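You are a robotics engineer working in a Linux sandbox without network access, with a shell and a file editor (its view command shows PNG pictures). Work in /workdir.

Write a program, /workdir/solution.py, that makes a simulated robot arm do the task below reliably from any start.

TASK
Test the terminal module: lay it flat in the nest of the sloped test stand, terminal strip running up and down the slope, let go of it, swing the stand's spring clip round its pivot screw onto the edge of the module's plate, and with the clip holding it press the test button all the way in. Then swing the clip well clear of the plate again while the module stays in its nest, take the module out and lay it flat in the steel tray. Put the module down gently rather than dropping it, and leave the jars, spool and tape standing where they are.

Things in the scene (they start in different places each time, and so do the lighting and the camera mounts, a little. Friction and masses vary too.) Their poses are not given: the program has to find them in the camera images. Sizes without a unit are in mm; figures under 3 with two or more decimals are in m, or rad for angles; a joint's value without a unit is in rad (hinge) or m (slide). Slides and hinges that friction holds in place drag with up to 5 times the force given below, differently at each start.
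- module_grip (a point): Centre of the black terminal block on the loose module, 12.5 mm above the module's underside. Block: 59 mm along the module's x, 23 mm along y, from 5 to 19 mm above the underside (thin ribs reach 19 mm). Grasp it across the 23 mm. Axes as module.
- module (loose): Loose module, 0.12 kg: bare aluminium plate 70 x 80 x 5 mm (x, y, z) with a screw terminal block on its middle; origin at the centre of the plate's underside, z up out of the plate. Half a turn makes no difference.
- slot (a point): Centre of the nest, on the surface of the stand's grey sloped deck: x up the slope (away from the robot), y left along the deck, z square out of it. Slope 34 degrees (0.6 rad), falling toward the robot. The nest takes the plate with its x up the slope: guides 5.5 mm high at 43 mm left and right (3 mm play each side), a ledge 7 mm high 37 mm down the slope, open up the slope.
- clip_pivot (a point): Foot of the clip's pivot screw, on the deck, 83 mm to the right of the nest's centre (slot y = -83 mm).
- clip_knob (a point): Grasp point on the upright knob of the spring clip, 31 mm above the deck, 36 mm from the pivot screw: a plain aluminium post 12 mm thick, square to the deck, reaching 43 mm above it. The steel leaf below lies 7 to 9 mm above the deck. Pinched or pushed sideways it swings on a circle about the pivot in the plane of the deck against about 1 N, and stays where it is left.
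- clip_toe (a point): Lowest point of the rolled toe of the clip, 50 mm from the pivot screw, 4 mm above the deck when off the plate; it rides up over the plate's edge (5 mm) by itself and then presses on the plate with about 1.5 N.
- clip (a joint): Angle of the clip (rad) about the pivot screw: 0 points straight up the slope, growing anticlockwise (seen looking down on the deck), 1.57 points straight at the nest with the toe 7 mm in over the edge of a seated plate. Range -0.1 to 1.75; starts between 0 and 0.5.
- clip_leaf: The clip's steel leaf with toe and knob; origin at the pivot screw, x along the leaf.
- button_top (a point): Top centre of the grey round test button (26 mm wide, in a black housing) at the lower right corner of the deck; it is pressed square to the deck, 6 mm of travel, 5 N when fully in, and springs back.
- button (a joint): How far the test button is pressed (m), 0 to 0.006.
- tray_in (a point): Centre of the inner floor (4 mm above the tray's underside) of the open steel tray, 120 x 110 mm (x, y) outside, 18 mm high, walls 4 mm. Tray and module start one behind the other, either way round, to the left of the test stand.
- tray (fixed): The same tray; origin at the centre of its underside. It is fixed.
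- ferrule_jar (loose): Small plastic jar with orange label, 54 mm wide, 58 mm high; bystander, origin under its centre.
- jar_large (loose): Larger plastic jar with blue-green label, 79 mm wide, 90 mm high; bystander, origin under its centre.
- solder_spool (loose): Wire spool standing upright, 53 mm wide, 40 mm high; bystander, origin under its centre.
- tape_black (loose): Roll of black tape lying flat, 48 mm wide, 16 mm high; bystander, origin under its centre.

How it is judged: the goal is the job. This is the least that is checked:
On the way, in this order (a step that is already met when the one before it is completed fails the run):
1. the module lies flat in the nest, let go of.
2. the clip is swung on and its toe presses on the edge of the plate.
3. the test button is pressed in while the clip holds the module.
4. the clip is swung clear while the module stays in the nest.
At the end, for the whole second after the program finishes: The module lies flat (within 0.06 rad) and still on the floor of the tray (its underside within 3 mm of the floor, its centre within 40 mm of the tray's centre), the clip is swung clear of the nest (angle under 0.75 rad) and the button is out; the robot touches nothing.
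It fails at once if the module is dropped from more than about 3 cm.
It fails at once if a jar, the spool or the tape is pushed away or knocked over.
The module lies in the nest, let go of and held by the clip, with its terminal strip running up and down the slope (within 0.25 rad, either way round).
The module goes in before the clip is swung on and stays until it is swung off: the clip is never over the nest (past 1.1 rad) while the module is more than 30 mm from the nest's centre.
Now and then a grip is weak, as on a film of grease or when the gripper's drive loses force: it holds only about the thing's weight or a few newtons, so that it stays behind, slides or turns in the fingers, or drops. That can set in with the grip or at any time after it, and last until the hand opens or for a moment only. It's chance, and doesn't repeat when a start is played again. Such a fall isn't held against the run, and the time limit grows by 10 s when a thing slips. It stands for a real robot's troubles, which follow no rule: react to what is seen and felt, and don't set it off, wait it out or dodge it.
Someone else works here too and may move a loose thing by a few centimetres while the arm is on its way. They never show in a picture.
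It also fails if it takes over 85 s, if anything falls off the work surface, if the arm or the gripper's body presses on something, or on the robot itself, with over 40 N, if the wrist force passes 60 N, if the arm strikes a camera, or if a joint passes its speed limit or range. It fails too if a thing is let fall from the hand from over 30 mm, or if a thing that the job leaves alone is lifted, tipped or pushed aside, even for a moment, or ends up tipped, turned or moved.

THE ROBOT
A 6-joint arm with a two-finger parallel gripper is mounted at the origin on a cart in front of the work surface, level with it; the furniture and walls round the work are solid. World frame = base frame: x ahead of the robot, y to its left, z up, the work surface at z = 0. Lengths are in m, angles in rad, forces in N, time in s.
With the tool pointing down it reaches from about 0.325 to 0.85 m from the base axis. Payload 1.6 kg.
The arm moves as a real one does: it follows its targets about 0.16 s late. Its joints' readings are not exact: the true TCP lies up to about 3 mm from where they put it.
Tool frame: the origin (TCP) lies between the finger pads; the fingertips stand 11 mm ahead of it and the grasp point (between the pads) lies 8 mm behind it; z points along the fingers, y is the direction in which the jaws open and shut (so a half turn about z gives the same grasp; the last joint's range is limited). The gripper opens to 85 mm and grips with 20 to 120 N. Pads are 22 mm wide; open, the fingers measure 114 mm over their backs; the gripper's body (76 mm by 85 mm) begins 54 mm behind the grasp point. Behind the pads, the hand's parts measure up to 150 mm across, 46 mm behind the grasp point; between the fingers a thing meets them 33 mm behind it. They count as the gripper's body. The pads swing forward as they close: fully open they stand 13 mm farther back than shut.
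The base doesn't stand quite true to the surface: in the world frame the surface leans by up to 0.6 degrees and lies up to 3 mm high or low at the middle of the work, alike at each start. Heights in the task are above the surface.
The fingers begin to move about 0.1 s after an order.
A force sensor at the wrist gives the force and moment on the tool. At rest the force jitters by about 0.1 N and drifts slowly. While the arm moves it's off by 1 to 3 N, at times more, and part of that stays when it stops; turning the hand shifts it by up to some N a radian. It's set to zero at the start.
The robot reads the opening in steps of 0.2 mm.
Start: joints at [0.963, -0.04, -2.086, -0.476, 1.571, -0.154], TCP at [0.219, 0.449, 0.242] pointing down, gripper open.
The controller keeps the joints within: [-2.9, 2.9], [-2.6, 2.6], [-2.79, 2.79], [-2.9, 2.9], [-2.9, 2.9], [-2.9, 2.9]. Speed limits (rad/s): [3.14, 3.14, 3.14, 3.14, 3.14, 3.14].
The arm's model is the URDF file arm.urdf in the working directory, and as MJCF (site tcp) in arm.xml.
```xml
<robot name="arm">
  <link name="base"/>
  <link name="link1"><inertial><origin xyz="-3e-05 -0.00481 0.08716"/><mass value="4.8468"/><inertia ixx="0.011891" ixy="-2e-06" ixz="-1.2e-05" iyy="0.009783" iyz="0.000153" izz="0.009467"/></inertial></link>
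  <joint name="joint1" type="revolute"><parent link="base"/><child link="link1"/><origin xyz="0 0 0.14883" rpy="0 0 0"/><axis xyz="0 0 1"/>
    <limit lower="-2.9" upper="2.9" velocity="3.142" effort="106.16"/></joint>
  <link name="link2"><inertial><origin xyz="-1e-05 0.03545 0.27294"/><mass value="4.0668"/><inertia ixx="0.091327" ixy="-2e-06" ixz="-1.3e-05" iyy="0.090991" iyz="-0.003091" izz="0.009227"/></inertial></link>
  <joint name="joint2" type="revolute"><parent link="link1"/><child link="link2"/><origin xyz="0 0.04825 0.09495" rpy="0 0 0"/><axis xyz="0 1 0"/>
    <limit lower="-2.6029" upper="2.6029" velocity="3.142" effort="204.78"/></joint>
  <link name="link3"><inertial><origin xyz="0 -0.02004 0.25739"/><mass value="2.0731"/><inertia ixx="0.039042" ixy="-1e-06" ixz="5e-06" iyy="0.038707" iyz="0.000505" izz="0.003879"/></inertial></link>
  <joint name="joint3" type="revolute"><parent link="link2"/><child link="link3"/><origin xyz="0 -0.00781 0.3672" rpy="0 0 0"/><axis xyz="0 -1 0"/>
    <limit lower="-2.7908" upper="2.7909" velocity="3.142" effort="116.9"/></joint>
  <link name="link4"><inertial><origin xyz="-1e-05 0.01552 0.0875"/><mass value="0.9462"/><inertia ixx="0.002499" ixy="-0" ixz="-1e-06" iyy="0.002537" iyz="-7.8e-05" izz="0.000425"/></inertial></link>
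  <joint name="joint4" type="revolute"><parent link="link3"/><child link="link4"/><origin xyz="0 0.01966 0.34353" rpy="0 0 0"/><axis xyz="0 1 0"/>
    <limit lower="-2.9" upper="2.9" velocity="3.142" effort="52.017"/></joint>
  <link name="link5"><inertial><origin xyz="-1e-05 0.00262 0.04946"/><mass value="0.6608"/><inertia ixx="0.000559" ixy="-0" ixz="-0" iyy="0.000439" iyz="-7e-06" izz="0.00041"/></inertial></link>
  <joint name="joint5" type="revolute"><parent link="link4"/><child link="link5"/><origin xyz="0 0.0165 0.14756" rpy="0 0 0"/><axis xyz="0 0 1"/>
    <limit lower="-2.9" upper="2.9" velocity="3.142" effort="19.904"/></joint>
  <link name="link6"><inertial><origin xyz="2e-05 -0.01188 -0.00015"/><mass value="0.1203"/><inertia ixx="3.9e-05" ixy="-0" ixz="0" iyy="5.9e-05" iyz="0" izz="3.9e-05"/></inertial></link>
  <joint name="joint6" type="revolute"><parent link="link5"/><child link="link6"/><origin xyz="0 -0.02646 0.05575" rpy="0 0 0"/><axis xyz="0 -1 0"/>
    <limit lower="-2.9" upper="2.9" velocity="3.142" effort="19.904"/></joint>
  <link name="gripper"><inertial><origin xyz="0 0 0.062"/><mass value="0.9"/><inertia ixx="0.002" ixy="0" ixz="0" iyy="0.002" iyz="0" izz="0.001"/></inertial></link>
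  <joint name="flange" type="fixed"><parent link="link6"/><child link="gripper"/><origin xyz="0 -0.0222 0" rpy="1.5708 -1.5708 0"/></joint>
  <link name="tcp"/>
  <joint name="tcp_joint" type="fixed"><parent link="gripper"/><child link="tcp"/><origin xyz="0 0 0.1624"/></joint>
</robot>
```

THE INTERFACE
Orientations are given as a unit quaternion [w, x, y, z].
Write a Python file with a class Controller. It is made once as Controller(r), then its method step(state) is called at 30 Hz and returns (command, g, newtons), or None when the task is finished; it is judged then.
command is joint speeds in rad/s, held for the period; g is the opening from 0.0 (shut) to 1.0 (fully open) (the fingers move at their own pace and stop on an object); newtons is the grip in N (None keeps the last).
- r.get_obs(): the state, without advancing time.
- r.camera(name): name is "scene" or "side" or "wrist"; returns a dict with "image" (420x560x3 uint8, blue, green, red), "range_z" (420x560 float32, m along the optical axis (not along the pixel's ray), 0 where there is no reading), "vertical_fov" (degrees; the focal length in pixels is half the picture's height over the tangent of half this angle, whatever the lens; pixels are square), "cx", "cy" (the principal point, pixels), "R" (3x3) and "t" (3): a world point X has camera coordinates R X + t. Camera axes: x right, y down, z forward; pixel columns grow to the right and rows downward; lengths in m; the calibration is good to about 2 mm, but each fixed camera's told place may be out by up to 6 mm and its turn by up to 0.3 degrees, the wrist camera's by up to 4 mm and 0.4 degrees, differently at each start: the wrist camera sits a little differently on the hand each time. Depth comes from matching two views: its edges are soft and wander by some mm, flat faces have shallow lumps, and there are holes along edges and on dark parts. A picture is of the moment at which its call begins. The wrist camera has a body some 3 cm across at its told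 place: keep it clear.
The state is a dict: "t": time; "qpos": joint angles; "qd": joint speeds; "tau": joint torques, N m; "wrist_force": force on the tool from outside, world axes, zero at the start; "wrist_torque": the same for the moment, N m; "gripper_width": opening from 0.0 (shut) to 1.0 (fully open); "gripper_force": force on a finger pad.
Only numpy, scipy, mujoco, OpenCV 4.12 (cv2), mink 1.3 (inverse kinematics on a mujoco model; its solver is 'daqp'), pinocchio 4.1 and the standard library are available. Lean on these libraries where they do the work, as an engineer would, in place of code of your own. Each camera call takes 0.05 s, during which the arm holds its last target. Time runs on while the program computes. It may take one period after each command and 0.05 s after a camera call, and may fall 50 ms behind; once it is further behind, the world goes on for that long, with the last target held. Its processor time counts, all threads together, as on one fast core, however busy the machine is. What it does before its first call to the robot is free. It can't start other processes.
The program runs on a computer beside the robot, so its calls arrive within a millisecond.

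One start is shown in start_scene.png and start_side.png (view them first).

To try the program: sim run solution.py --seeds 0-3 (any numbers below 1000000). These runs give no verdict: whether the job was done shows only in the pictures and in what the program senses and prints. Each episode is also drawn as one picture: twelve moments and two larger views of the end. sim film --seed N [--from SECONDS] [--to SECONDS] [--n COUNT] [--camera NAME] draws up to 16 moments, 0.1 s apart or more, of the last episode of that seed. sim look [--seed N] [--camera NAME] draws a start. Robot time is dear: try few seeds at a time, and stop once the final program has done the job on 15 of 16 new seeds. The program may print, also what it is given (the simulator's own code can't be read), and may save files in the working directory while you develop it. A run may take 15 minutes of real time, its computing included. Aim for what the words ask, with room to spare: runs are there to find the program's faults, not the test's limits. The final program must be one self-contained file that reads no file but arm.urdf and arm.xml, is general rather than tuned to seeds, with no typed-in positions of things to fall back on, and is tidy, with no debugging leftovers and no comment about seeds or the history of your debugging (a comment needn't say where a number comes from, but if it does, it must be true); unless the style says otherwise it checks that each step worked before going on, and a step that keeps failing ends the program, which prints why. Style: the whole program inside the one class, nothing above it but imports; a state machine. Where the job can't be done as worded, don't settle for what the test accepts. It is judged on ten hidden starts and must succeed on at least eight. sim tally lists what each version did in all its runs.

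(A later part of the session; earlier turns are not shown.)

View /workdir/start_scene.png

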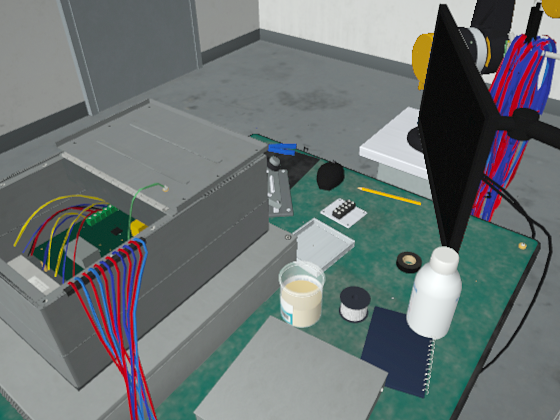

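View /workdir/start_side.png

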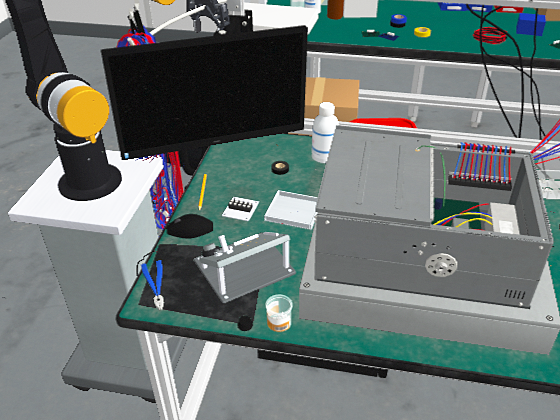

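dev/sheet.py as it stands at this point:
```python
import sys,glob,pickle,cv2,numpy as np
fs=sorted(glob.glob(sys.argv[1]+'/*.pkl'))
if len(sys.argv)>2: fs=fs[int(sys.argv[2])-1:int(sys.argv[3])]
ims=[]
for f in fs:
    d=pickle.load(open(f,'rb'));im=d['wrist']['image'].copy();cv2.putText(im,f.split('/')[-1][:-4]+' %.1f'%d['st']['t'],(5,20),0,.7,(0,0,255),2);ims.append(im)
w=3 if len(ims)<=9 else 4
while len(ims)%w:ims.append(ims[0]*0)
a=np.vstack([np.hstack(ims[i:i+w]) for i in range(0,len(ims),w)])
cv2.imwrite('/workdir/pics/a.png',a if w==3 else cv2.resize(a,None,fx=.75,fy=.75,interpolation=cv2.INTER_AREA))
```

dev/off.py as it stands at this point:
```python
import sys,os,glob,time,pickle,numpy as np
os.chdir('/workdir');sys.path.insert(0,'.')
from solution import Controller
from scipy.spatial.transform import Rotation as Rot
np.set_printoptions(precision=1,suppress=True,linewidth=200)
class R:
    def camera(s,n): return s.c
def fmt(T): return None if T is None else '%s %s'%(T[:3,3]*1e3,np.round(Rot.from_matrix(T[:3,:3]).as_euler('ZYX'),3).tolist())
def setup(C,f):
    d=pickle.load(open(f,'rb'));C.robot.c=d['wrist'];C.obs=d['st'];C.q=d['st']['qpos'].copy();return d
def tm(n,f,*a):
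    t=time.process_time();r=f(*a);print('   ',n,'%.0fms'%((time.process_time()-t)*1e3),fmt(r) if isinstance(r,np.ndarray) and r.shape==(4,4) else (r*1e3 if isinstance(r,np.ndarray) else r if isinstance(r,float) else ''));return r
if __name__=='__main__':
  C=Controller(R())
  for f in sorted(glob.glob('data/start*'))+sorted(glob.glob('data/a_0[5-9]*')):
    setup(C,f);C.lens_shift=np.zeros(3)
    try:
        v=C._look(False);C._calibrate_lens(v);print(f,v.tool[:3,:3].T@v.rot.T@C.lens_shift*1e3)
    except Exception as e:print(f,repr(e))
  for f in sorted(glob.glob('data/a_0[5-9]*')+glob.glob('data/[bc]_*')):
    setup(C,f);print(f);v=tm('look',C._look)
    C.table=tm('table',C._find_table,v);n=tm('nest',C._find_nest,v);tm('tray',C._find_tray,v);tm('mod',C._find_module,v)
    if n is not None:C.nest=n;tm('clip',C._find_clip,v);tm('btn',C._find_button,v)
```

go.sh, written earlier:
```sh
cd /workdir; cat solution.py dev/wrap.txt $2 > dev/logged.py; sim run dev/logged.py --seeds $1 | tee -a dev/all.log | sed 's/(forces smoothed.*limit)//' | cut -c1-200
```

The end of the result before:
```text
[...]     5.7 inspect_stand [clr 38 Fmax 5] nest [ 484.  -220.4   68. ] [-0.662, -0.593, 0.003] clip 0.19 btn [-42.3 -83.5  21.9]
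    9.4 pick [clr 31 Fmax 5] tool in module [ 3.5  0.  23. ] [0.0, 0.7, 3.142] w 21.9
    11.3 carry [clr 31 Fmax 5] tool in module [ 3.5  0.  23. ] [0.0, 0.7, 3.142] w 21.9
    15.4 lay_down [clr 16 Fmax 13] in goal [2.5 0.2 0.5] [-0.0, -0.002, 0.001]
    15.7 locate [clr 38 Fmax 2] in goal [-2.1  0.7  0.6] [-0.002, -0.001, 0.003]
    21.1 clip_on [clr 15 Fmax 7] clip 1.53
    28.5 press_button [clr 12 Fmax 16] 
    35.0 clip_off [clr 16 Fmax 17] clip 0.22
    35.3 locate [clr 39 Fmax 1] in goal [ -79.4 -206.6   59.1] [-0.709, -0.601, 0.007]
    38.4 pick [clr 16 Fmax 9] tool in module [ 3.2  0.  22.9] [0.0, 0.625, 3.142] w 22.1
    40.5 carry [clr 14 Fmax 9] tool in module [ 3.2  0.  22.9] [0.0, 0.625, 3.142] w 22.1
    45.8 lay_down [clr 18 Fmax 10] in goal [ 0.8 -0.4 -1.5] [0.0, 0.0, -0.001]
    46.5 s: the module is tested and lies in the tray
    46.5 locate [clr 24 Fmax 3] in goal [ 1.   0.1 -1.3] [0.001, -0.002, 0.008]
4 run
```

```bash
cd /workdir; grep upsets dev/all.log | sed 's/.*upsets/upsets/'; sed 's/tau.*//' data/rug8yqc5s/log.txt | awk '$1>39.8 && $1<40.7'; echo;  sed 's/tau.*//' data/rqa2s7v5x/log.txt | awk '$1>42.8 && $1<43.6' | awk 'NR%2==0'; echo; sed 's/tau.*//' data/rduw9l0fo/log.txt | awk '$1>10.3 && $1<11.6'| awk 'NR%2==0'; echo; sed 's/tau.*//' data/r5d0qgnpm/log.txt | awk '$1>9 && $1<10.4' | awk 'NR%2==0'; rm -f /tmp/s/*; for i in 04 05 06 07; do cp data/r5d0qgnpm/${i}_* /tmp/s/a$i.pkl; done; cp data/rug8yqc5s/1[56]_* /tmp/s; python dev/sheet.py /tmp/s;  python - <<'E'
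import sys;sys.path.insert(0,'dev')
from off import *
for D in('rduw9l0fo','r5d0qgnpm'):
  for f in sorted(glob.glob(f'data/{D}/0[5-7]*')):
    d=pickle.load(open(f,'rb'));L=np.linalg.inv(d['tray'])@d['module'];C=Controller(R());print(f,fmt(L),(C._apply(L,np.array([(-.035,-.04,0),(-.035,.04,0)]))*1e3).tolist())
E
```

View /workdir/pics/a.png

```text
upsets: ['module was moved 27 mm at 6.2 s']
upsets: ['module was moved 35 mm at 6.5 s']
upsets: ['module was moved 27 mm at 6.2 s']
upsets: ['module was moved 35 mm at 6.5 s']
upsets: ['module was moved 32 mm at 6.4 s']
39.81 pick [ 466.8 -209.    87.5] [ 466.8 -209.    87.7] F [-1.7 -5.1  0.3] w 28.8 g 0.0 
39.84 pick [ 466.8 -209.    87.5] [ 466.8 -209.    87.7] F [-0.8 -3.6  1.1] w 23.8 g 0.8 
39.88 pick [ 466.8 -209.3   87.6] [ 466.8 -209.    87.7] F [-5.4 -2.4  8.7] w 22.1 g 24.6 
39.91 pick [ 466.8 -209.3   87.6] [ 466.8 -209.    87.7] F [-5.8 -2.5  7.5] w 22.1 g 24.5 
39.94 pick [ 466.8 -209.3   87.7] [ 466.8 -209.    87.7] F [-5.6 -2.4  7.2] w 22.1 g 24.5 
39.98 carry [ 466.8 -209.3   87.6] [ 466.8 -209.    87.7] F [-5.8 -2.4  7.2] w 22.1 g 24.5 
40.01 carry [ 466.8 -209.3   87.6] [ 466.7 -209.    87.7] F [-1.6 -4.7  0.9] w 22.1 g 23.9 
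40.04 carry [ 466.8 -209.3   87.6] [ 466.7 -209.    87.8] F [-1.7 -5.1  1.6] w 22.1 g 24.0 
40.08 carry [ 466.7 -209.3   87.6] [ 466.6 -208.9   88. ] F [-1.  -5.4 -0.8] w 22.5 g 15.2 
40.11 carry [ 466.7 -209.3   87.6] [ 466.5 -208.8   88.3] F [-1.4 -5.2 -0. ] w 22.7 g 7.2 
40.14 carry [ 466.7 -209.3   87.6] [ 466.2 -208.6   89. ] F [-1.3 -5.4  0.2] w 22.7 g 4.8 
40.17 carry [ 466.7 -209.3   87.6] [ 465.9 -208.2   89.9] F [-1.4 -5.  -0. ] w 22.7 g 4.8 
40.21 carry [ 466.7 -209.3   87.6] [ 465.4 -207.7   91.1] F [-1.4 -5.1 -0. ] w 22.7 g 4.5 
40.24 carry [ 466.7 -209.2   87.6] [ 464.8 -207.2   92.6] F [-1.1 -5.3 -0.1] w 22.7 g 4.4 
40.27 carry [ 466.6 -209.2   87.9] [ 464.  -206.5   94.4] F [-1.7 -5.2 -0.3] w 22.7 g 4.3 
40.31 carry [ 466.5 -209.1   88.7] [ 463.2 -205.7   96.3] F [-1.1 -5.6 -0.6] w 22.7 g 4.1 
40.34 carry [ 466.3 -208.9   89.8] [ 462.4 -204.9   98.3] F [-1.5 -5.2 -0.2] w 22.7 g 3.7 
40.38 carry [ 465.9 -208.6   91.1] [ 461.5 -204.1  100.4] F [-1.3 -5.2 -0.3] w 22.7 g 3.2 
40.41 carry [ 465.3 -208.    92.5] [ 460.6 -203.3  102.5] F [-0.3 -4.8 -0.2] w 22.7 g 2.4 
40.44 carry [ 464.5 -207.5   94.1] [ 459.7 -202.3  104.5] F [ 0.  -5.3 -0.1] w 22.7 g 2.0 
40.48 carry [ 463.7 -206.8   95.9] [ 458.9 -201.1  106.3] F [-0.6 -5.3 -0.3] w 21.9 g 2.4 
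40.51 locate [ 462.9 -206.1   97.8] [ 458.9 -201.1  106.3] F [-1.3 -5.7  0. ] w 16.9 g 0.0 
40.54 locate [ 462.  -205.3   99.7] [ 458.9 -201.1  106.3] F [-1.6 -4.8 -0.3] w 11.5 g 0.0 
40.58 locate [ 461.2 -204.5  101.6] [ 458.9 -201.1  106.3] F [-2.2 -4.8 -0.6] w 6.3 g 0.0 
40.61 locate [ 460.5 -203.8  103.2] [ 458.9 -201.1  106.3] F [-1.8 -4.6 -0.3] w 1.3 g 0.0 
40.64 locate [ 460.2 -203.1  104.4] [ 458.9 -201.1  106.3] F [-0.8 -4.5  0.5] w 4.8 g 0.0 
40.67 locate [ 459.8 -202.5  105.1] [ 458.9 -201.1  106.3] F [-1.2 -5.4  0.4] w 9.6 g 0.0 

42.84 pick [ 503.4 -201.3   87.4] [ 503.5 -201.3   87.6] F [-3.6 -3.9 -0. ] w 28.8 g 0.0 
42.91 pick [ 503.6 -201.3   87.5] [ 503.5 -201.3   87.6] F [-6.8 -1.3  6. ] w 22.1 g 24.3 
42.98 pick [ 503.6 -201.3   87.5] [ 503.5 -201.3   87.6] F [-6.9 -1.6  5.1] w 22.1 g 24.2 
43.04 carry [ 503.6 -201.3   87.5] [ 503.5 -201.3   87.6] F [-6.9 -1.5  5.2] w 22.1 g 24.2 
43.11 carry [ 503.6 -201.3   87.5] [ 503.4 -201.2   87.9] F [-4.3 -3.2  0.5] w 22.1 g 23.9 
43.17 carry [ 503.5 -201.3   87.4] [ 503.  -200.8   88.9] F [-3.7 -3.7 -0.9] w 22.5 g 11.7 
43.24 carry [ 503.5 -201.3   87.5] [ 502.2 -199.9   91.1] F [-3.7 -3.8 -0.9] w 22.5 g 10.9 
43.31 carry [ 503.4 -201.2   87.7] [ 500.9 -198.6   94.4] F [-3.4 -4.3 -1.8] w 22.5 g 10.5 
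43.38 carry [ 503.  -201.    89.5] [ 499.3 -196.9   98.5] F [-2.3 -4.1 -1.2] w 22.5 g 9.0 
43.44 carry [ 501.9 -200.3   92.2] [ 497.6 -195.1  102.7] F [-2.1 -4.3 -0.7] w 22.5 g 5.8 
43.51 carry [ 500.4 -199.    95.8] [ 495.9 -192.7  106.6] F [-2.6 -4.7 -0.3] w 20.7 g 3.0 
43.58 locate [ 498.7 -197.5   99.8] [ 495.9 -192.7  106.6] F [-3.4 -3.7 -0.3] w 10.0 g 0.0 

10.37 pick [523.   -6.7  26. ] [522.8  -6.2  25.9] F [-6.9  2.6 16.2] w 22.1 g 25.7 
10.43 pick [523.   -6.6  26. ] [522.8  -6.2  25.9] F [-6.2 -0.3 12.4] w 22.1 g 25.2 
10.50 carry [523.   -6.6  26. ] [522.9  -6.2  25.9] F [-5.9  0.4 12.9] w 22.1 g 25.2 
10.57 carry [523.   -6.7  26. ] [523.1  -6.2  25.9] F [-6.1  0.7 12.8] w 22.1 g 25.2 
10.63 carry [523.   -6.7  26. ] [524.   -6.2  25.9] F [-6.1  1.  12.9] w 22.1 g 25.2 
10.70 carry [523.   -6.7  26. ] [525.6  -6.2  25.9] F [-5.9  0.9 12.7] w 22.1 g 25.2 
10.77 carry [523.   -6.7  25.9] [527.4  -6.2  25.9] F [-12.9   1.1  20.6] w 22.1 g 25.8 
10.83 carry [523.1  -6.7  25.8] [525.7  -6.5  25.8] F [-27.    1.8  36.2] w 22.1 g 27.1 
10.90 carry [523.3  -6.7  25.7] [523.1  -6.7  25.8] F [-37.4   1.7  47.1] w 22.1 g 28.0 
10.97 carry [523.3  -6.7  25.7] [523.1  -6.7  25.9] F [-33.3   1.8  42.1] w 22.1 g 27.6 
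11.03 carry [523.2  -6.7  25.8] [523.2  -6.7  25.8] F [-20.7   2.   30.8] w 22.1 g 26.7 
11.10 carry [523.1  -6.7  25.8] [523.2  -6.7  25.8] F [-17.3   1.7  27.6] w 22.1 g 26.5 
11.17 carry [523.1  -6.7  25.8] [523.2  -6.7  25.8] F [-17.4   1.7  27.8] w 22.1 g 26.5 
11.23 carry [523.1  -6.7  25.8] [523.2  -6.7  25.9] F [-17.4   1.8  27.8] w 22.1 g 26.5 
11.30 carry [523.1  -6.7  25.8] [523.1  -6.7  25.9] F [-16.9   1.5  27. ] w 22.1 g 26.4 
11.37 carry [523.1  -6.7  25.8] [523.1  -6.7  25.8] F [-14.1   1.3  25.3] w 22.1 g 26.3 
11.43 carry [523.1  -6.7  25.8] [523.1  -6.7  25.8] F [-14.    1.8  25.1] w 22.1 g 26.3 
11.50 carry [523.1  -6.7  25.8] [523.1  -6.7  25.8] F [-14.3   1.8  25.6] w 22.1 g 26.3 
11.57 carry [523.1  -6.7  25.8] [523.2  -6.7  25.8] F [-14.2   2.   25.7] w 22.1 g 26.3 

9.05 pick [532.6   1.5  55.9] [531.9   1.   46.2] F [-2.1 -0.8 -0.3] w 42.1 g 0.0 
9.12 pick [532.4   1.5  52.4] [531.9   1.   42.9] F [-3.3 -0.2  0.1] w 42.1 g 0.0 
9.18 pick [532.3   1.5  48.9] [531.9   1.1  39.5] F [-2.5 -1.1 -0.2] w 42.1 g 0.0 
9.25 pick [532.2   1.4  45.5] [531.9   1.1  36.2] F [-1.9 -1.  -0.5] w 42.1 g 0.0 
9.32 pick [532.2   1.4  42.1] [531.9   1.2  32.9] F [-2.7 -0.8 -0.1] w 42.1 g 0.0 
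9.38 pick [532.1   1.3  38.7] [531.8   1.2  29.6] F [-2.7 -1.1  0.3] w 42.1 g 0.0 
9.45 pick [532.1   1.3  35.3] [531.7   1.3  26.8] F [-2.2 -0.9  0.9] w 42.1 g 0.0 
9.52 pick [532.2   1.2  32.2] [531.9   1.2  29. ] F [-6.6  0.2 15. ] w 42.1 g 8.5 
9.58 pick [534.2   0.5  31.8] [532.2   1.2  32.2] F [-7.5 -1.  27.9] w 42.1 g 14.1 
9.65 pick [534.4   0.4  31.9] [532.2   1.2  32.2] F [-6.5 -1.  22.7] w 42.1 g 11.4 
9.72 pick [534.2   0.5  32.2] [532.2   1.2  32.2] F [-0.1 -1.2 12.6] w 42.1 g 6.2 
9.78 pick [533.8   0.5  32.2] [532.2   1.2  32.2] F [-0.3 -1.6 11. ] w 42.1 g 5.3 
9.85 pick [533.6   0.6  32.2] [532.2   1.2  32.4] F [-0.4 -1.5 10. ] w 42.1 g 5.0 
9.92 pick [533.5   0.6  32.3] [532.2   1.2  33.4] F [-0.1 -1.5  9.8] w 42.1 g 4.9 
9.98 pick [533.3   0.7  32.3] [532.2   1.1  35.6] F [-0.2 -1.2  8.6] w 42.1 g 4.2 
10.05 pick [532.8   0.8  32.5] [532.2   1.1  38.7] F [-1.  -0.5  4.5] w 42.1 g 2.2 
10.12 pick [531.7   1.   33. ] [532.2   1.1  41.9] F [-2.  -0.8 -1.2] w 42.1 g 0.0 
10.18 pick [531.    1.2  34.9] [532.1   1.2  45.1] F [-2.4 -0.9 -0.6] w 42.1 g 0.0 
10.25 pick [530.8   1.4  37.8] [532.1   1.2  48.4] F [-2.4 -1.   0.1] w 42.1 g 0.0 
10.32 pick [531.2   1.4  41.5] [532.1   1.2  51.6] F [-1.8 -1.  -1.1] w 42.1 g 0.0 
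10.38 pick [531.5   1.4  45.1] [532.    1.2  54.9] F [-1.6 -1.2  0.6] w 42.1 g 0.0 
data/rduw9l0fo/05_pick.pkl [95.   2.8 -2.8] [-0.269, 0.004, -0.021] [[50.656805216579855, -26.45760521585231, -1.819698389182689], [71.89766191779471, 50.65251798478637, -3.5092225130773396]]
data/rduw9l0fo/06_pick.pkl [95.   3.2 -2.7] [-0.272, 0.006, -0.02] [[50.5147117405106, -25.936594230725444, -1.670885728891272], [72.01598161178826, 51.10372569312658, -3.246983472219925]]
data/r5d0qgnpm/05_pick.pkl [102.5   4.9  -3.8] [-0.137, -0.007, 0.006] [[62.33635968419402, -29.916323973684896, -4.263131547286029], [73.28234269020695, 49.32960189668302, -3.7445766522696955]]
data/r5d0qgnpm/06_locate.pkl [102.3   4.9  -3.8] [-0.137, -0.005, 0.003] [[62.127652894155226, -29.898891757649057, -4.10636059716478], [73.075666803853, 49.34814838312154, -3.8876586233430914]]
data/r5d0qgnpm/07_pick.pkl [102.2   4.8  -3.9] [-0.137, -0.008, 0.005] [[62.08235078856927, -30.066308695129504, -4.332233419699207], [73.02867816237377, 49.18017334679603, -3.916046920300376]]
```

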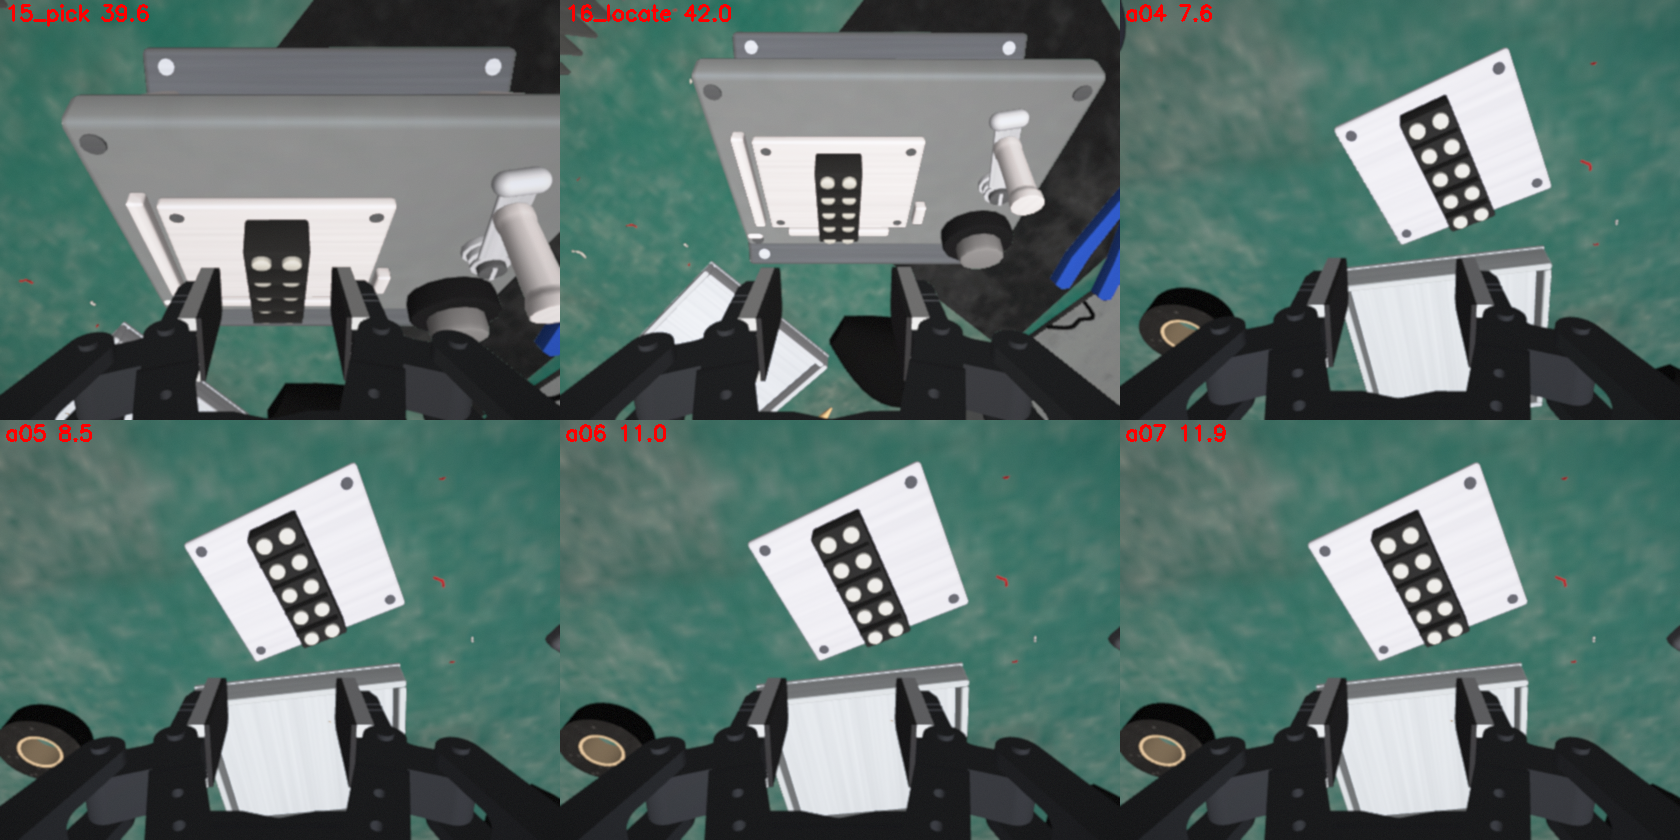

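```bash
cd /workdir && wc -l solution.py && sed -n 1,520p solution.py
```

```bash
cd /workdir && sed -n 520,1100p solution.py
```

```bash
cd /workdir && cat dev/wrap.txt dev/go.sh dev/off.py dev/reg.py dev/sheet.py; sim tally
```

```text
1013 solution.py
import itertools
from collections import Counter
from types import SimpleNamespace

import cv2
import mink
import mujoco
import numpy as np
from scipy.interpolate import PchipInterpolator, interp1d
from scipy.ndimage import convolve1d
from scipy.optimize import least_squares
from scipy.spatial.transform import Rotation


class Controller:
    """Tests the terminal module on the sloped stand, then lays it in the tray.

    A state machine. Each state is a generator that yields one joint target per period and
    returns the next state's name, or raises Setback to name the state that tries again:

        leave_start > survey > inspect_stand > pick > carry > lay_down > locate > clip_on
        > press_button > clip_off > locate > pick > carry > lay_down > locate > done

    A monitor stands so close to the arm that the hand can seldom be square to the surface
    it works on. Each grasp therefore gets a "lean", a turn about the jaws' axis, chosen for
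    clearance. Where no one lean suits both ends of a carry, the plate is set down on one
    edge and rolled flat between the pads.

    Poses are 4x4 matrices in the base frame; units are m, rad, N and s.
    """

    PERIOD = 1 / 30
    MAX_TRIES = 4
    JOINT_SPEED = 1.2
    FAST, CARRY, NEAR, ROLL, CREEP = 0.30, 0.20, 0.05, 0.014, 0.004
    BUMP_FORCE, TOUCH_FORCE, PUSH_FORCE, BUTTON_FORCE = 16.0, 6.0, 28.0, 12.0
    LIFT = 0.030
    GRIP = 20.0  # light enough for the block to turn between the pads when it is rolled flat

    # The hand, in the tool frame. Balls are (x, y, z, radius).
    STROKE, GRASP_OPENING = 0.085, 0.042
    TIP, PAD_HALF_WIDTH, PAD_THICKNESS, OPEN_PAD_HEEL = 0.011, 0.011, 0.007, -0.0398
    HAND_BALLS = np.array([
        (0.073, 0.003, -0.131, 0.022),
        (0, 0, -0.215, 0.040), (0, 0, -0.150, 0.043), (0, 0, -0.105, 0.043),
        (0.020, 0, -0.082, 0.020), (-0.020, 0, -0.082, 0.020),
        (0, 0.053, -0.092, 0.015), (0, -0.053, -0.092, 0.015),
        (0, 0.050, -0.068, 0.013), (0, -0.050, -0.068, 0.013),
        (0, 0.042, -0.047, 0.011), (0, -0.042, -0.047, 0.011)])

    # The module, in its own frame. The cameras see the plate's face at PLATE_FACE.
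    PLATE_HALF = np.array([0.035, 0.040])
    PLATE_FACE, BLOCK_TOP, BLOCK_WIDTH = 0.0043, 0.019, 0.022
    PLATE_DOTS = np.array(list(itertools.product((-0.029, 0.029), (-0.034, 0.034))))
    LEANS = np.arange(-0.2, 0.71, 0.075)
    GRIP_OFFSETS = (0.0, -0.007, 0.007, -0.014, 0.014)

    # The stand, in the nest's frame, and the tray.
    SLOPE = 0.6
    NEST_PINS = np.array(list(itertools.product((-0.02, 0.02), (-0.02, 0.0, 0.02))))
    PIVOT = np.array([0.0, -0.083, 0.0])
    KNOB_ARM, KNOB_RADIUS, KNOB_TOP, KNOB_GRASP = 0.036, 0.006, 0.043, 0.031
    CLIP_ON, CLIP_OFF = 1.57, 0.2
    CLIP_LAG = 0.05  # the clip trails the hand by the fingers' give
    BUTTON_TRAVEL = 0.006
    TRAY_RIM, TRAY_HEIGHT = np.array([0.058, 0.053]), 0.018
    TRAY_FLOOR_BIAS = 0.0015  # the module comes to rest this much above where the floor is seen

    # The cell's fixed furniture. WAY_OUT leads from under the shelf to above the monitor.
    # The upper arm meets the monitor's corner when joint 2 passes SHOULDER_LIMIT(joint 1),
    # which was measured by touch.
    WAY_OUT = ((0.165, 0.41, 0.27), (0.14, 0.34, 0.46))
    MONITOR = dict(pos=(0.326, 0.120, 0.25), size=(0.247, 0.015, 0.142), euler=(0, 0, 0.548))
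    SHOULDER_LIMIT = PchipInterpolator((-0.800, -0.651, -0.496, -0.351, -0.151),
                                       (0.360, 0.403, 0.479, 0.579, 0.748))
    SHOULDER_LEVER = 0.17
    ARM_CAPSULES = (("link3", 0.028, (0, -0.018, 0.0, 0, -0.018, 0.3435)),
                    ("link3", 0.040, (0, -0.060, 0.3435, 0, 0.0, 0.3435)),
                    ("link4", 0.038, (0, 0.0165, 0.0, 0, 0.0165, 0.20)))
    # Viewpoints over the bench: TCP position, yaw and lean.
    VIEWPOINTS = (((0.525, -0.09, 0.32), -0.25, -0.25), ((0.48, -0.20, 0.24), -0.5, 0.0),
                  ((0.52, -0.04, 0.22), 0.0, 0.2))
    GOOD_CLEARANCE, WAY_CLEARANCE, LEAST_CLEARANCE = 0.018, 0.011, 0.001

    class Setback(Exception):
        """A step did not work; `retry` is the state to go on with."""

        def __init__(self, reason, retry):
            super().__init__(reason)
            self.retry = retry

    def __init__(self, r):
        self.robot = r
        spec = mujoco.MjSpec.from_file("arm.xml")
        for body, radius, ends in self.ARM_CAPSULES:
            spec.body(body).add_geom(type=mujoco.mjtGeom.mjGEOM_CAPSULE,
                                     size=(radius, 0, 0), fromto=ends)
        spec.worldbody.add_geom(name="monitor", type=mujoco.mjtGeom.mjGEOM_BOX, **self.MONITOR)
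        self.model = spec.compile()
        self.data = mujoco.MjData(self.model)
        self.ik_config = mink.Configuration(self.model)
        self.ik_task = mink.FrameTask("tcp", "site", position_cost=1.0, orientation_cost=0.3)
        self.ik_limits = [mink.ConfigurationLimit(self.model)]

        self.obs = self.q = None          # latest readings; latest joint target
        self.opening = self.STROKE
        self.lens_shift = np.zeros(3)     # true minus told camera place, camera axes
        self.table = self.deck = self.nest = self.tray = self.module = self.button = None
        self.in_hand = None               # the module's pose in the tool frame while held
        self.clip_angle = None
        self.clutter = np.empty((0, 3))   # tops of the columns that the hand keeps clear of
        self.tested = False
        self.setbacks = Counter()
        self.states = {name: getattr(self, "_state_" + name) for name in (
            "leave_start", "survey", "inspect_stand", "locate", "pick", "carry", "lay_down",
            "clip_on", "press_button", "clip_off")}
        self._enter("leave_start")

    # ------------------------------------------------------------------ state machine

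    def step(self, state):
        self.obs = state
        if self.q is None:
            self.q = np.array(state["qpos"])
        while self.action is not None:
            try:
                target = next(self.action)
            except StopIteration as end:
                self._enter(end.value)
            except self.Setback as setback:
                self._recover(setback)
            else:
                speeds, self.q = (target - self.q) / self.PERIOD, target
                return speeds, self.opening / self.STROKE, self.GRIP
        return None

    def _enter(self, name):
        self.state = name
        self.action = None if name in ("done", "failed") else self.states[name]()

    def _recover(self, setback):
        key = self.state, self.tested
        self.setbacks[key] += 1
        give_up = self.setbacks[key] >= self.MAX_TRIES
        print(f"{self.obs['t']:.1f} s, {self.state}: {setback};",
              "giving up" if give_up else f"going on with {setback.retry}")
        self._enter("failed" if give_up else setback.retry)

    # ------------------------------------------------------------------ states

    def _state_leave_start(self):
        """Back out from under the shelf and swing over the monitor."""
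        start = self._fk(self.q)
        path = self._plan([(self._shift(start, place - start[:3, 3]), self.FAST)
                           for place in self.WAY_OUT], smoothing=0)
        view = self._ik(self._viewpoint(0), path[-1])
        swung = np.r_[view[0], path[-1][1:5], view[5]]
        for goal in (swung, view):
            ticks = int(np.abs(goal - path[-1]).max() / self.JOINT_SPEED / self.PERIOD) + 2
            path = np.r_[path, np.linspace(path[-1], goal, ticks)[1:]]
        if not (yield from self._follow(self._smooth(path, 0.45), self.BUMP_FORCE)):
            raise self.Setback("the hand met something on its way out", "failed")
        return "survey"

    def _state_survey(self):
        """Calibrate the wrist camera on the open pads, then map the bench."""
        yield from self._settle(0.4)
        self._calibrate_lens(self._look(mask_hand=False))
        view = self._look()
        self.table = self._find_table(view)
        self.deck = self._find_deck(view)
        self.tray = self._find_tray(view)
        self.module = self._find_module(view)
        self._map_clutter(view)
        missing = [name for name in ("deck", "tray", "module") if getattr(self, name) is None]
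        if missing:
            yield from self._move([(self._shift(self._fk(self.q), (-0.015, 0.015, -0.01)), self.NEAR)])
            raise self.Setback("cannot see the " + " or the ".join(missing), "survey")
        return "inspect_stand"

    def _state_inspect_stand(self):
        """Measure the nest, the clip and the button from close by."""
        height = 0.10 + 0.015 * self.setbacks[self.state, self.tested]
        above = self._shift(self.deck @ self._pose((0.012, -0.03, 0)), (0, 0, height))
        yield from self._travel(above @ self._hand(self.SLOPE - 0.1))
        yield from self._settle()
        view = self._look()
        self.nest = self._find_nest(view)
        if self.nest is None:
            raise self.Setback("cannot see the nest's pins", "inspect_stand")
        self.clip_angle, self.button = self._find_clip(view), self._find_button(view)
        if self.clip_angle is None or self.button is None:
            raise self.Setback("cannot see the clip or the button", "inspect_stand")
        self._map_clutter(view)
        # The knob moves, so it is left out of the map and placed by the clip's angle instead.
        x, y, z = (self._apply(np.linalg.inv(self.nest), self.clutter) - self.PIVOT).T
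        self.clutter = self.clutter[(np.hypot(x, y) > 0.052) | (x < -0.02) | (z < 0.012)]
        return "pick"

    def _state_locate(self):
        """Find the module with an empty hand, and go on according to where it lies."""
        self.opening = self.GRASP_OPENING
        if self.in_hand is not None:  # it has just slipped, and may lie right under the fingers
            self.in_hand = None
            yield from self._await_fingers()
            yield from self._move([(self._shift(self._fk(self.q), (0, 0, 0.04)), 2 * self.NEAR)],
                                  self.BUMP_FORCE)
        yield from self._settle()
        module = self._find_module(self._look(), self.module)
        for index in reversed(range(len(self.VIEWPOINTS))):
            if module is None:
                self.opening = self.STROKE
                yield from self._travel(self._viewpoint(index))
                yield from self._settle()
                module = self._find_module(self._look())
        if module is None:
            raise self.Setback("cannot see the module lying face up", "locate")
        self.module = module
        if not self._is_seated(module):
            return "pick"
        if not self.tested:
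            return "clip_on"
        yield from self._move([(self._shift(self._fk(self.q), (0, 0, 0.04)), self.FAST)])
        print(f"{self.obs['t']:.1f} s: the module is tested and lies in the tray")
        return "done"

    def _state_pick(self):
        """Grip the terminal block, looking again on the way in case it has been moved."""
        self.opening = self.GRASP_OPENING
        for _ in range(self.MAX_TRIES):
            approach, grasp = self._choose_grasp()
            hover = self._shift(self.module @ approach, 0.04 * self.module[:3, 2])
            yield from self._travel(hover)
            yield from self._settle()
            moved = self._track_module()
            if moved == np.inf:
                raise self.Setback("the module is not where it was", "locate")
            if moved < 0.008:
                break
        else:
            raise self.Setback("the module does not stay put", "locate")
        reached = yield from self._move([(self.module @ approach, self.NEAR)], self.TOUCH_FORCE)
        yield from self._settle(0.2, free=reached)
        if reached and self._track_module() < 0.005:
            self.opening = 0.0
            yield from self._await_fingers()
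            if abs(self._width() - self.BLOCK_WIDTH) < 0.003 and self.obs["gripper_force"] > self.GRIP / 2:
                self.in_hand = np.linalg.inv(grasp)
                return "carry"
            self.opening = self.GRASP_OPENING
            yield from self._await_fingers()
        yield from self._move([(hover, self.NEAR)], self.BUMP_FORCE)
        raise self.Setback("no firm grip on the block", "locate")

    def _state_carry(self):
        """Lift the module off its seat and bring it over the nest or the tray."""
        slide = self._way_off_tray_wall()
        if slide.any():
            yield from self._move([(self._shift(self._fk(self.q), slide), 2 * self.ROLL)],
                                  self.PUSH_FORCE)
        lifted = self._shift(self._fk(self.q), self.module[:3, :3] @ (0.002, 0, self.LIFT))
        hover = self._shift(self._plan_lay_down().start, self.LIFT * self._goal()[:3, 2])
        yield from self._travel(hover, self.CARRY, lead=(lifted, 1.5 * self.NEAR))
        return "lay_down"

    def _state_lay_down(self):
        """Touch down, roll the plate flat if it arrives at a slant, and let go once it is seated."""
        goal = self._goal()
        up = goal[:3, 2]
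        yield from self._settle()
        self._measure_in_hand()
        plan = self._plan_lay_down()
        approach = [(self._shift(plan.start, height * up), self.NEAR) for height in (0.016, 0.003)]
        if (yield from self._move(approach, self.TOUCH_FORCE)) and plan.roll:
            yield from self._ease_grip()
            # The roll is aimed a little high, so that it ends in the slow press below.
            highs = np.linspace(0, 0.0015, len(plan.roll))
            roll = [(self._shift(pose, high * up), self.ROLL) for pose, high in zip(plan.roll, highs)]
            if (yield from self._move(roll, self.BUMP_FORCE, 0.15)):
                self.in_hand = np.linalg.inv(plan.roll[-1]) @ plan.seat
        for _ in range(2):
            pressed = self._shift(self._fk(self.q), -0.007 * up)
            yield from self._move([(pressed, self.CREEP)], self.TOUCH_FORCE, 0.1)
            yield from self._settle(0.15, free=False)
            seen = self._measure_in_hand()
            self.module = self._fk(self.obs["qpos"]) @ self.in_hand
            if seen and self._is_seated(self.module):
                break
        else:
            self.opening = 0.0
            yield from self._await_fingers()
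            yield from self._move([(self._shift(self._fk(self.q), self.LIFT * up), self.NEAR)])
            raise self.Setback("the plate is not seen to lie flat on its seat", "lay_down")
        if not self.tested:
            # Bring it down to the ledge by hand, rather than let it slide there.
            gap = (self.module[:3, 3] - goal[:3, 3]) @ goal[:3, 0] + 0.001
            lowered = self._shift(self._fk(self.q), 0.0002 * up - max(gap, 0) * goal[:3, 0])
            yield from self._move([(lowered, 2 * self.CREEP)], 2 * self.TOUCH_FORCE, 0.15)
        self.in_hand, self.opening = None, self.GRASP_OPENING
        yield from self._await_fingers()
        yield from self._move([(self._shift(self._fk(self.q), 0.015 * up), self.NEAR),
                               (self._shift(self._fk(self.q), 0.05 * up), self.FAST)])
        return "locate"

    def _state_clip_on(self):
        view = yield from self._swing_clip(self.CLIP_ON)
        module = self._find_module(view, self.module)
        if module is None:
            raise self.Setback("cannot see the module under the clip", "clip_on")
        if not self._is_seated(module):
            raise self.Setback("the module has left its seat", "clip_off")
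        return "press_button"

    def _state_press_button(self):
        """Press with the shut fingertips, square to the deck, until the button bottoms out."""
        up = self.nest[:3, 2]
        self.opening = 0.0
        attitude = self._choose_attitude((0.45, 0.55, 0.65, 0.75), lambda attitude: [
            self._shift(self._button_pose(attitude), height * up)
            for height in (-self.BUTTON_TRAVEL, 0.02)])
        hover = self._shift(self._button_pose(attitude), 0.02 * up + (0, 0, 0.025))
        yield from self._travel(hover)
        yield from self._settle()
        button = self._find_button(self._look())
        if button is None:
            raise self.Setback("cannot see the button", "press_button")
        self.button = button
        touch = self._button_pose(attitude)
        yield from self._move([(self._shift(touch, 0.02 * up), 2 * self.NEAR)], self.TOUCH_FORCE)
        yield from self._move([(self._shift(touch, 0.002 * up), self.NEAR)], self.TOUCH_FORCE)
        unloaded = np.array(self.obs["wrist_force"])
        stroke = [(self._shift(touch, -0.003 * up), 2 * self.CREEP),
                  (self._shift(touch, -0.011 * up), self.CREEP)]
        stopped = not (yield from self._move(stroke, self.BUTTON_FORCE, 0.1, recoil=0.5))
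        yield from self._settle(0.4, free=False)
        depth = (touch[:3, 3] - self._fk(self.obs["qpos"])[:3, 3]) @ up
        force = (self.obs["wrist_force"] - unloaded) @ up
        yield from self._move([(self._shift(touch, 0.01 * up), self.NEAR), (hover, 2 * self.NEAR)])
        yield from self._settle()
        button = self._find_button(self._look())
        if not stopped or depth < self.BUTTON_TRAVEL - 0.0015 or force < 8:
            raise self.Setback("the button did not go all the way in", "press_button")
        if button is None or button[2] < self.button[2] - 0.002:
            raise self.Setback("the button is not seen to spring back", "press_button")
        self.tested = True
        return "clip_off"

    def _state_clip_off(self):
        yield from self._swing_clip(self.CLIP_OFF)
        return "locate"

    # ------------------------------------------------------------------ clip and button

    def _swing_clip(self, goal):
        """Straddle the knob, push it round to `goal`, and return the view that confirms it."""
        shares, sense = np.linspace(0, 1, 9), np.sign(goal - self.clip_angle)
        angles = self.clip_angle + shares * (goal + sense * self.CLIP_LAG - self.clip_angle)
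        # The pad rises as it pushes, so that its friction cannot wedge the toe onto the plate.
        heights = self.KNOB_GRASP + 0.005 * np.sqrt(shares)
        attitude = self._choose_attitude((0.45, 0.55, 0.65), lambda attitude: [
            self._knob_pose(angles[i], heights[i], attitude) for i in (0, 4, 8)])
        poses = [self._knob_pose(*place, attitude) for place in zip(angles, heights)]
        spans = np.array([self._knob_span(pose, angle) for pose, angle in zip(poses, angles)])
        self.opening = np.ptp(spans, axis=1).max() + 0.011
        centred = [pose @ self._pose((0, span.mean(), 0)) for pose, span in zip(poses, spans)]
        plays = sense * (self.opening - np.ptp(spans, axis=1)) / 2
        pushing = [pose @ self._pose((0, -play, 0)) for pose, play in zip(centred, plays)]

        yield from self._travel(centred[0] @ self._pose((0, 0, -0.035)))
        if (yield from self._move([(centred[0], self.NEAR)], self.TOUCH_FORCE)):
            arc = [(pose, 0.7 * self.NEAR) for pose in pushing]
            if (yield from self._move(arc, self.PUSH_FORCE, 0.25)):
                yield from self._settle(0.2, free=False)
                yield from self._move([(centred[-1], self.NEAR)], smoothing=0.2)
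        yield from self._move([(self._fk(self.q) @ self._pose((0, 0, -0.05)), 2 * self.NEAR)])
        yield from self._settle()
        view = self._look()
        angle = self._find_clip(view)
        if angle is None:
            raise self.Setback("cannot see the clip's knob", self.state)
        self.clip_angle = angle
        if abs(angle - goal) > 0.17:
            raise self.Setback(f"the clip stands at {angle:.2f} rad", self.state)
        return view

    def _knob_axis(self, angle, heights):
        foot = self.PIVOT + self.KNOB_ARM * np.array([np.cos(angle), np.sin(angle), 0])
        return self._apply(self.nest, foot + np.outer(heights, (0, 0, 1)))

    def _knob_pose(self, angle, height, attitude):
        """Fingertips round the knob, with the jaws' axis along its way."""
        axis = attitude[:3, 2]
        backward = self.nest[:3, :3] @ (np.sin(angle), -np.cos(angle), 0)
        x_axis = self._unit(np.cross(backward, axis))
        pose = np.eye(4)
        pose[:3, :3] = np.c_[x_axis, np.cross(axis, x_axis), axis]
        pose[:3, 3] = self._knob_axis(angle, [height])[0] - (self.TIP - 0.005) * axis
        return pose

    def _knob_span(self, pose, angle):
        """Least and greatest tool y of the part of the knob that is between the pads."""
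        turn = np.linspace(0, 2 * np.pi, 24)
        ring = self.KNOB_RADIUS * np.c_[np.cos(turn), np.sin(turn)] @ self.nest[:3, :2].T
        skin = self._knob_axis(angle, np.linspace(0.01, self.KNOB_TOP, 34))[:, None] + ring
        local = self._apply(np.linalg.inv(pose), skin.reshape(-1, 3))
        across = local[local[:, 2] < self.TIP - 0.001, 1]
        return across.min(), across.max()

    def _button_pose(self, attitude):
        """The shut fingertips' lowest edge on the middle of the button."""
        corners = np.array([(x * self.PAD_HALF_WIDTH, y * self.PAD_THICKNESS, self.TIP)
                            for x in (-1, 1) for y in (-1, 1)])
        corners = corners @ attitude[:3, :3].T @ self.nest[:3, :3]
        weights = np.exp(-corners[:, 2] / 0.003)
        lowest = np.r_[np.average(corners[:, :2], axis=0, weights=weights), corners[:, 2].min()]
        return self._shift(attitude, self._apply(self.nest, self.button - lowest) - attitude[:3, 3])

    def _choose_attitude(self, leans, poses_for):
        """The hand's attitude over the deck that best keeps all of `poses_for(attitude)` clear."""
        best, least = None, np.inf
        for lean, roll in itertools.product(leans, (0.0, -0.2, -0.4, -0.55)):
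            attitude = self.nest @ self._hand(lean, roll)
            room = min(self._pose_clearance(pose, knob=False) for pose in poses_for(attitude))
            cost = self._crowding(room) + 4 * (lean + abs(roll))
            if cost < least:
                best, least = attitude, cost
        if best is None:
            raise self.Setback("the arm has no room there", "failed")
        return best

    # ------------------------------------------------------------------ grasping and laying down

    def _goal(self):
        return self.tray if self.tested else self.nest

    def _seats(self):
        """Poses at which the module may be laid down next."""
        if not self.tested:
            return [self.nest @ self._pose((0.0025, 0, 0))]
        return [self.tray @ self._pose((x, 0, 0)) for x in (0.0, -0.007, 0.007)]

    def _grasp(self, lean, offset):
        """Tool pose in the module's frame, with the pads' lowest corner just above the plate."""
        dip = self.PAD_HALF_WIDTH * abs(np.sin(lean))
        tip = (offset - 0.5 * dip * np.sign(lean), 0, max(0.0075 + dip, 0.0103))
        return self._pose(tip) @ self._hand(lean) @ self._pose((0, 0, -self.TIP))

    def _choose_grasp(self):
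        """The grasp that leaves room both here and at the goal, with the easiest rolling.

        Returns two tool poses in the module's frame: before the jaws shut, and after. They differ
        when the hand comes in turned, by half a turn or by a little that the jaws take out.
        """
        def crowding(seat, offset):
            return np.array([self._crowding(self._pose_clearance(seat @ self._grasp(lean, offset)))
                             for lean in self.LEANS])
        slants = self.LEANS - self.LEANS[:, None]
        at_goal = {}
        for offset in self.GRIP_OFFSETS:
            there = np.min([crowding(seat, offset) for seat in self._seats()], axis=0)
            at_goal[offset] = (self._rolling(slants, offset) + there).min(axis=1)
        best, least = None, np.inf
        for flip, twist in itertools.product((0, np.pi), (0, 0.25, -0.25)):
            for offset in self.GRIP_OFFSETS:
                turned = (self._pose(yaw=flip) @ self._pose((offset, 0, 0), yaw=twist)
                          @ self._pose((-offset, 0, 0)))
                here = crowding(self.module @ turned, offset)
                cost = here + at_goal[offset] + 0.3 * np.abs(self.LEANS) + 20 * abs(offset) + 6 * abs(twist)
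                if cost.min() < least:
                    grasp = self._grasp(self.LEANS[cost.argmin()], offset)
                    best, least, cramped = (turned @ grasp, grasp), cost.min(), here[cost.argmin()] > 3
            if best is not None and not cramped:
                break
        if best is None:
            raise self.Setback("the hand has no room to grip the module or to lay it down", "locate")
        return best

    def _way_off_tray_wall(self):
        """The slide that frees a held plate lying against the tray's outside; zero if it is free."""
        tray_to_module = np.linalg.inv(self.tray) @ self._fk(self.q) @ self.in_hand
        outline = self._apply(tray_to_module, self._plate_outline())
        beyond = np.abs(outline[:, :2]) - self.TRAY_RIM
        axis = np.argmax(np.abs(tray_to_module[:2, 3]) - self.TRAY_RIM)
        outside = abs(tray_to_module[axis, 3]) > self.TRAY_RIM[axis]
        gap = beyond.max(axis=1).min() - 0.002
        if not outside or gap > 0.003 or outline[:, 2].max() > 0.005:
            return np.zeros(3)
        return (0.007 - gap) * np.sign(tray_to_module[axis, 3]) * self.tray[:3, axis]

    def _plate_outline(self):
        grid = np.mgrid[-1:1:7j, -1:1:7j, 0:0:1j].reshape(3, -1).T
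        return grid[np.abs(grid).max(axis=1) == 1] * np.r_[self.PLATE_HALF, 0]

    def _rolling(self, slant, offset):
        """Cost of rolling the plate flat; a longer lever to the low edge makes it easier."""
        reach = self.PLATE_HALF[0] - np.sign(slant) * offset
        lever = np.maximum(reach * np.cos(slant) - 0.015 * np.abs(np.sin(slant)), 0.005)
        return np.abs(slant) * (0.5 + 0.06 / lever)

    def _plan_lay_down(self):
        """The tool pose at which the plate first touches, and those that then roll it flat."""
        tool = np.linalg.inv(self.in_hand)
        held_lean = np.arctan2(-tool[0, 2], -tool[2, 2])
        pad = np.mgrid[-1:1:12j, 0:0:1j, -1:1:23j].reshape(3, -1).T * self.TIP
        pad = self._apply(tool, pad)
        weights = (pad[:, 2] < self.BLOCK_TOP) + 1e-6 * (pad[:, 2] == pad[:, 2].min())
        hinge = np.average(pad, axis=0, weights=weights)

        def way(seat, slant):
            # The low edge lands a little outward and is dragged in: its friction helps the roll.
            edge = np.array([np.sign(slant) * self.PLATE_HALF[0], 0, 0])
            plates = [seat @ self._pose(edge * (1 + 0.25 * abs(angle)), pitch=angle)
                      @ self._pose(-edge) for angle in np.linspace(slant, 0, 5)]
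            start = plates[0] @ tool
            hinges = [self._apply(plate, hinge) for plate in plates]
            roll = [self._shift(start, place - hinges[0]) for place in hinges] if slant else []
            room = self._pose_clearance(roll[-1] if roll else start)
            return SimpleNamespace(seat=seat, start=start, roll=roll,
                                   cost=self._crowding(room) + self._rolling(slant, hinge[0]))
        slants = [0.0] + [lean - held_lean for lean in self.LEANS if abs(lean - held_lean) > 0.05]
```

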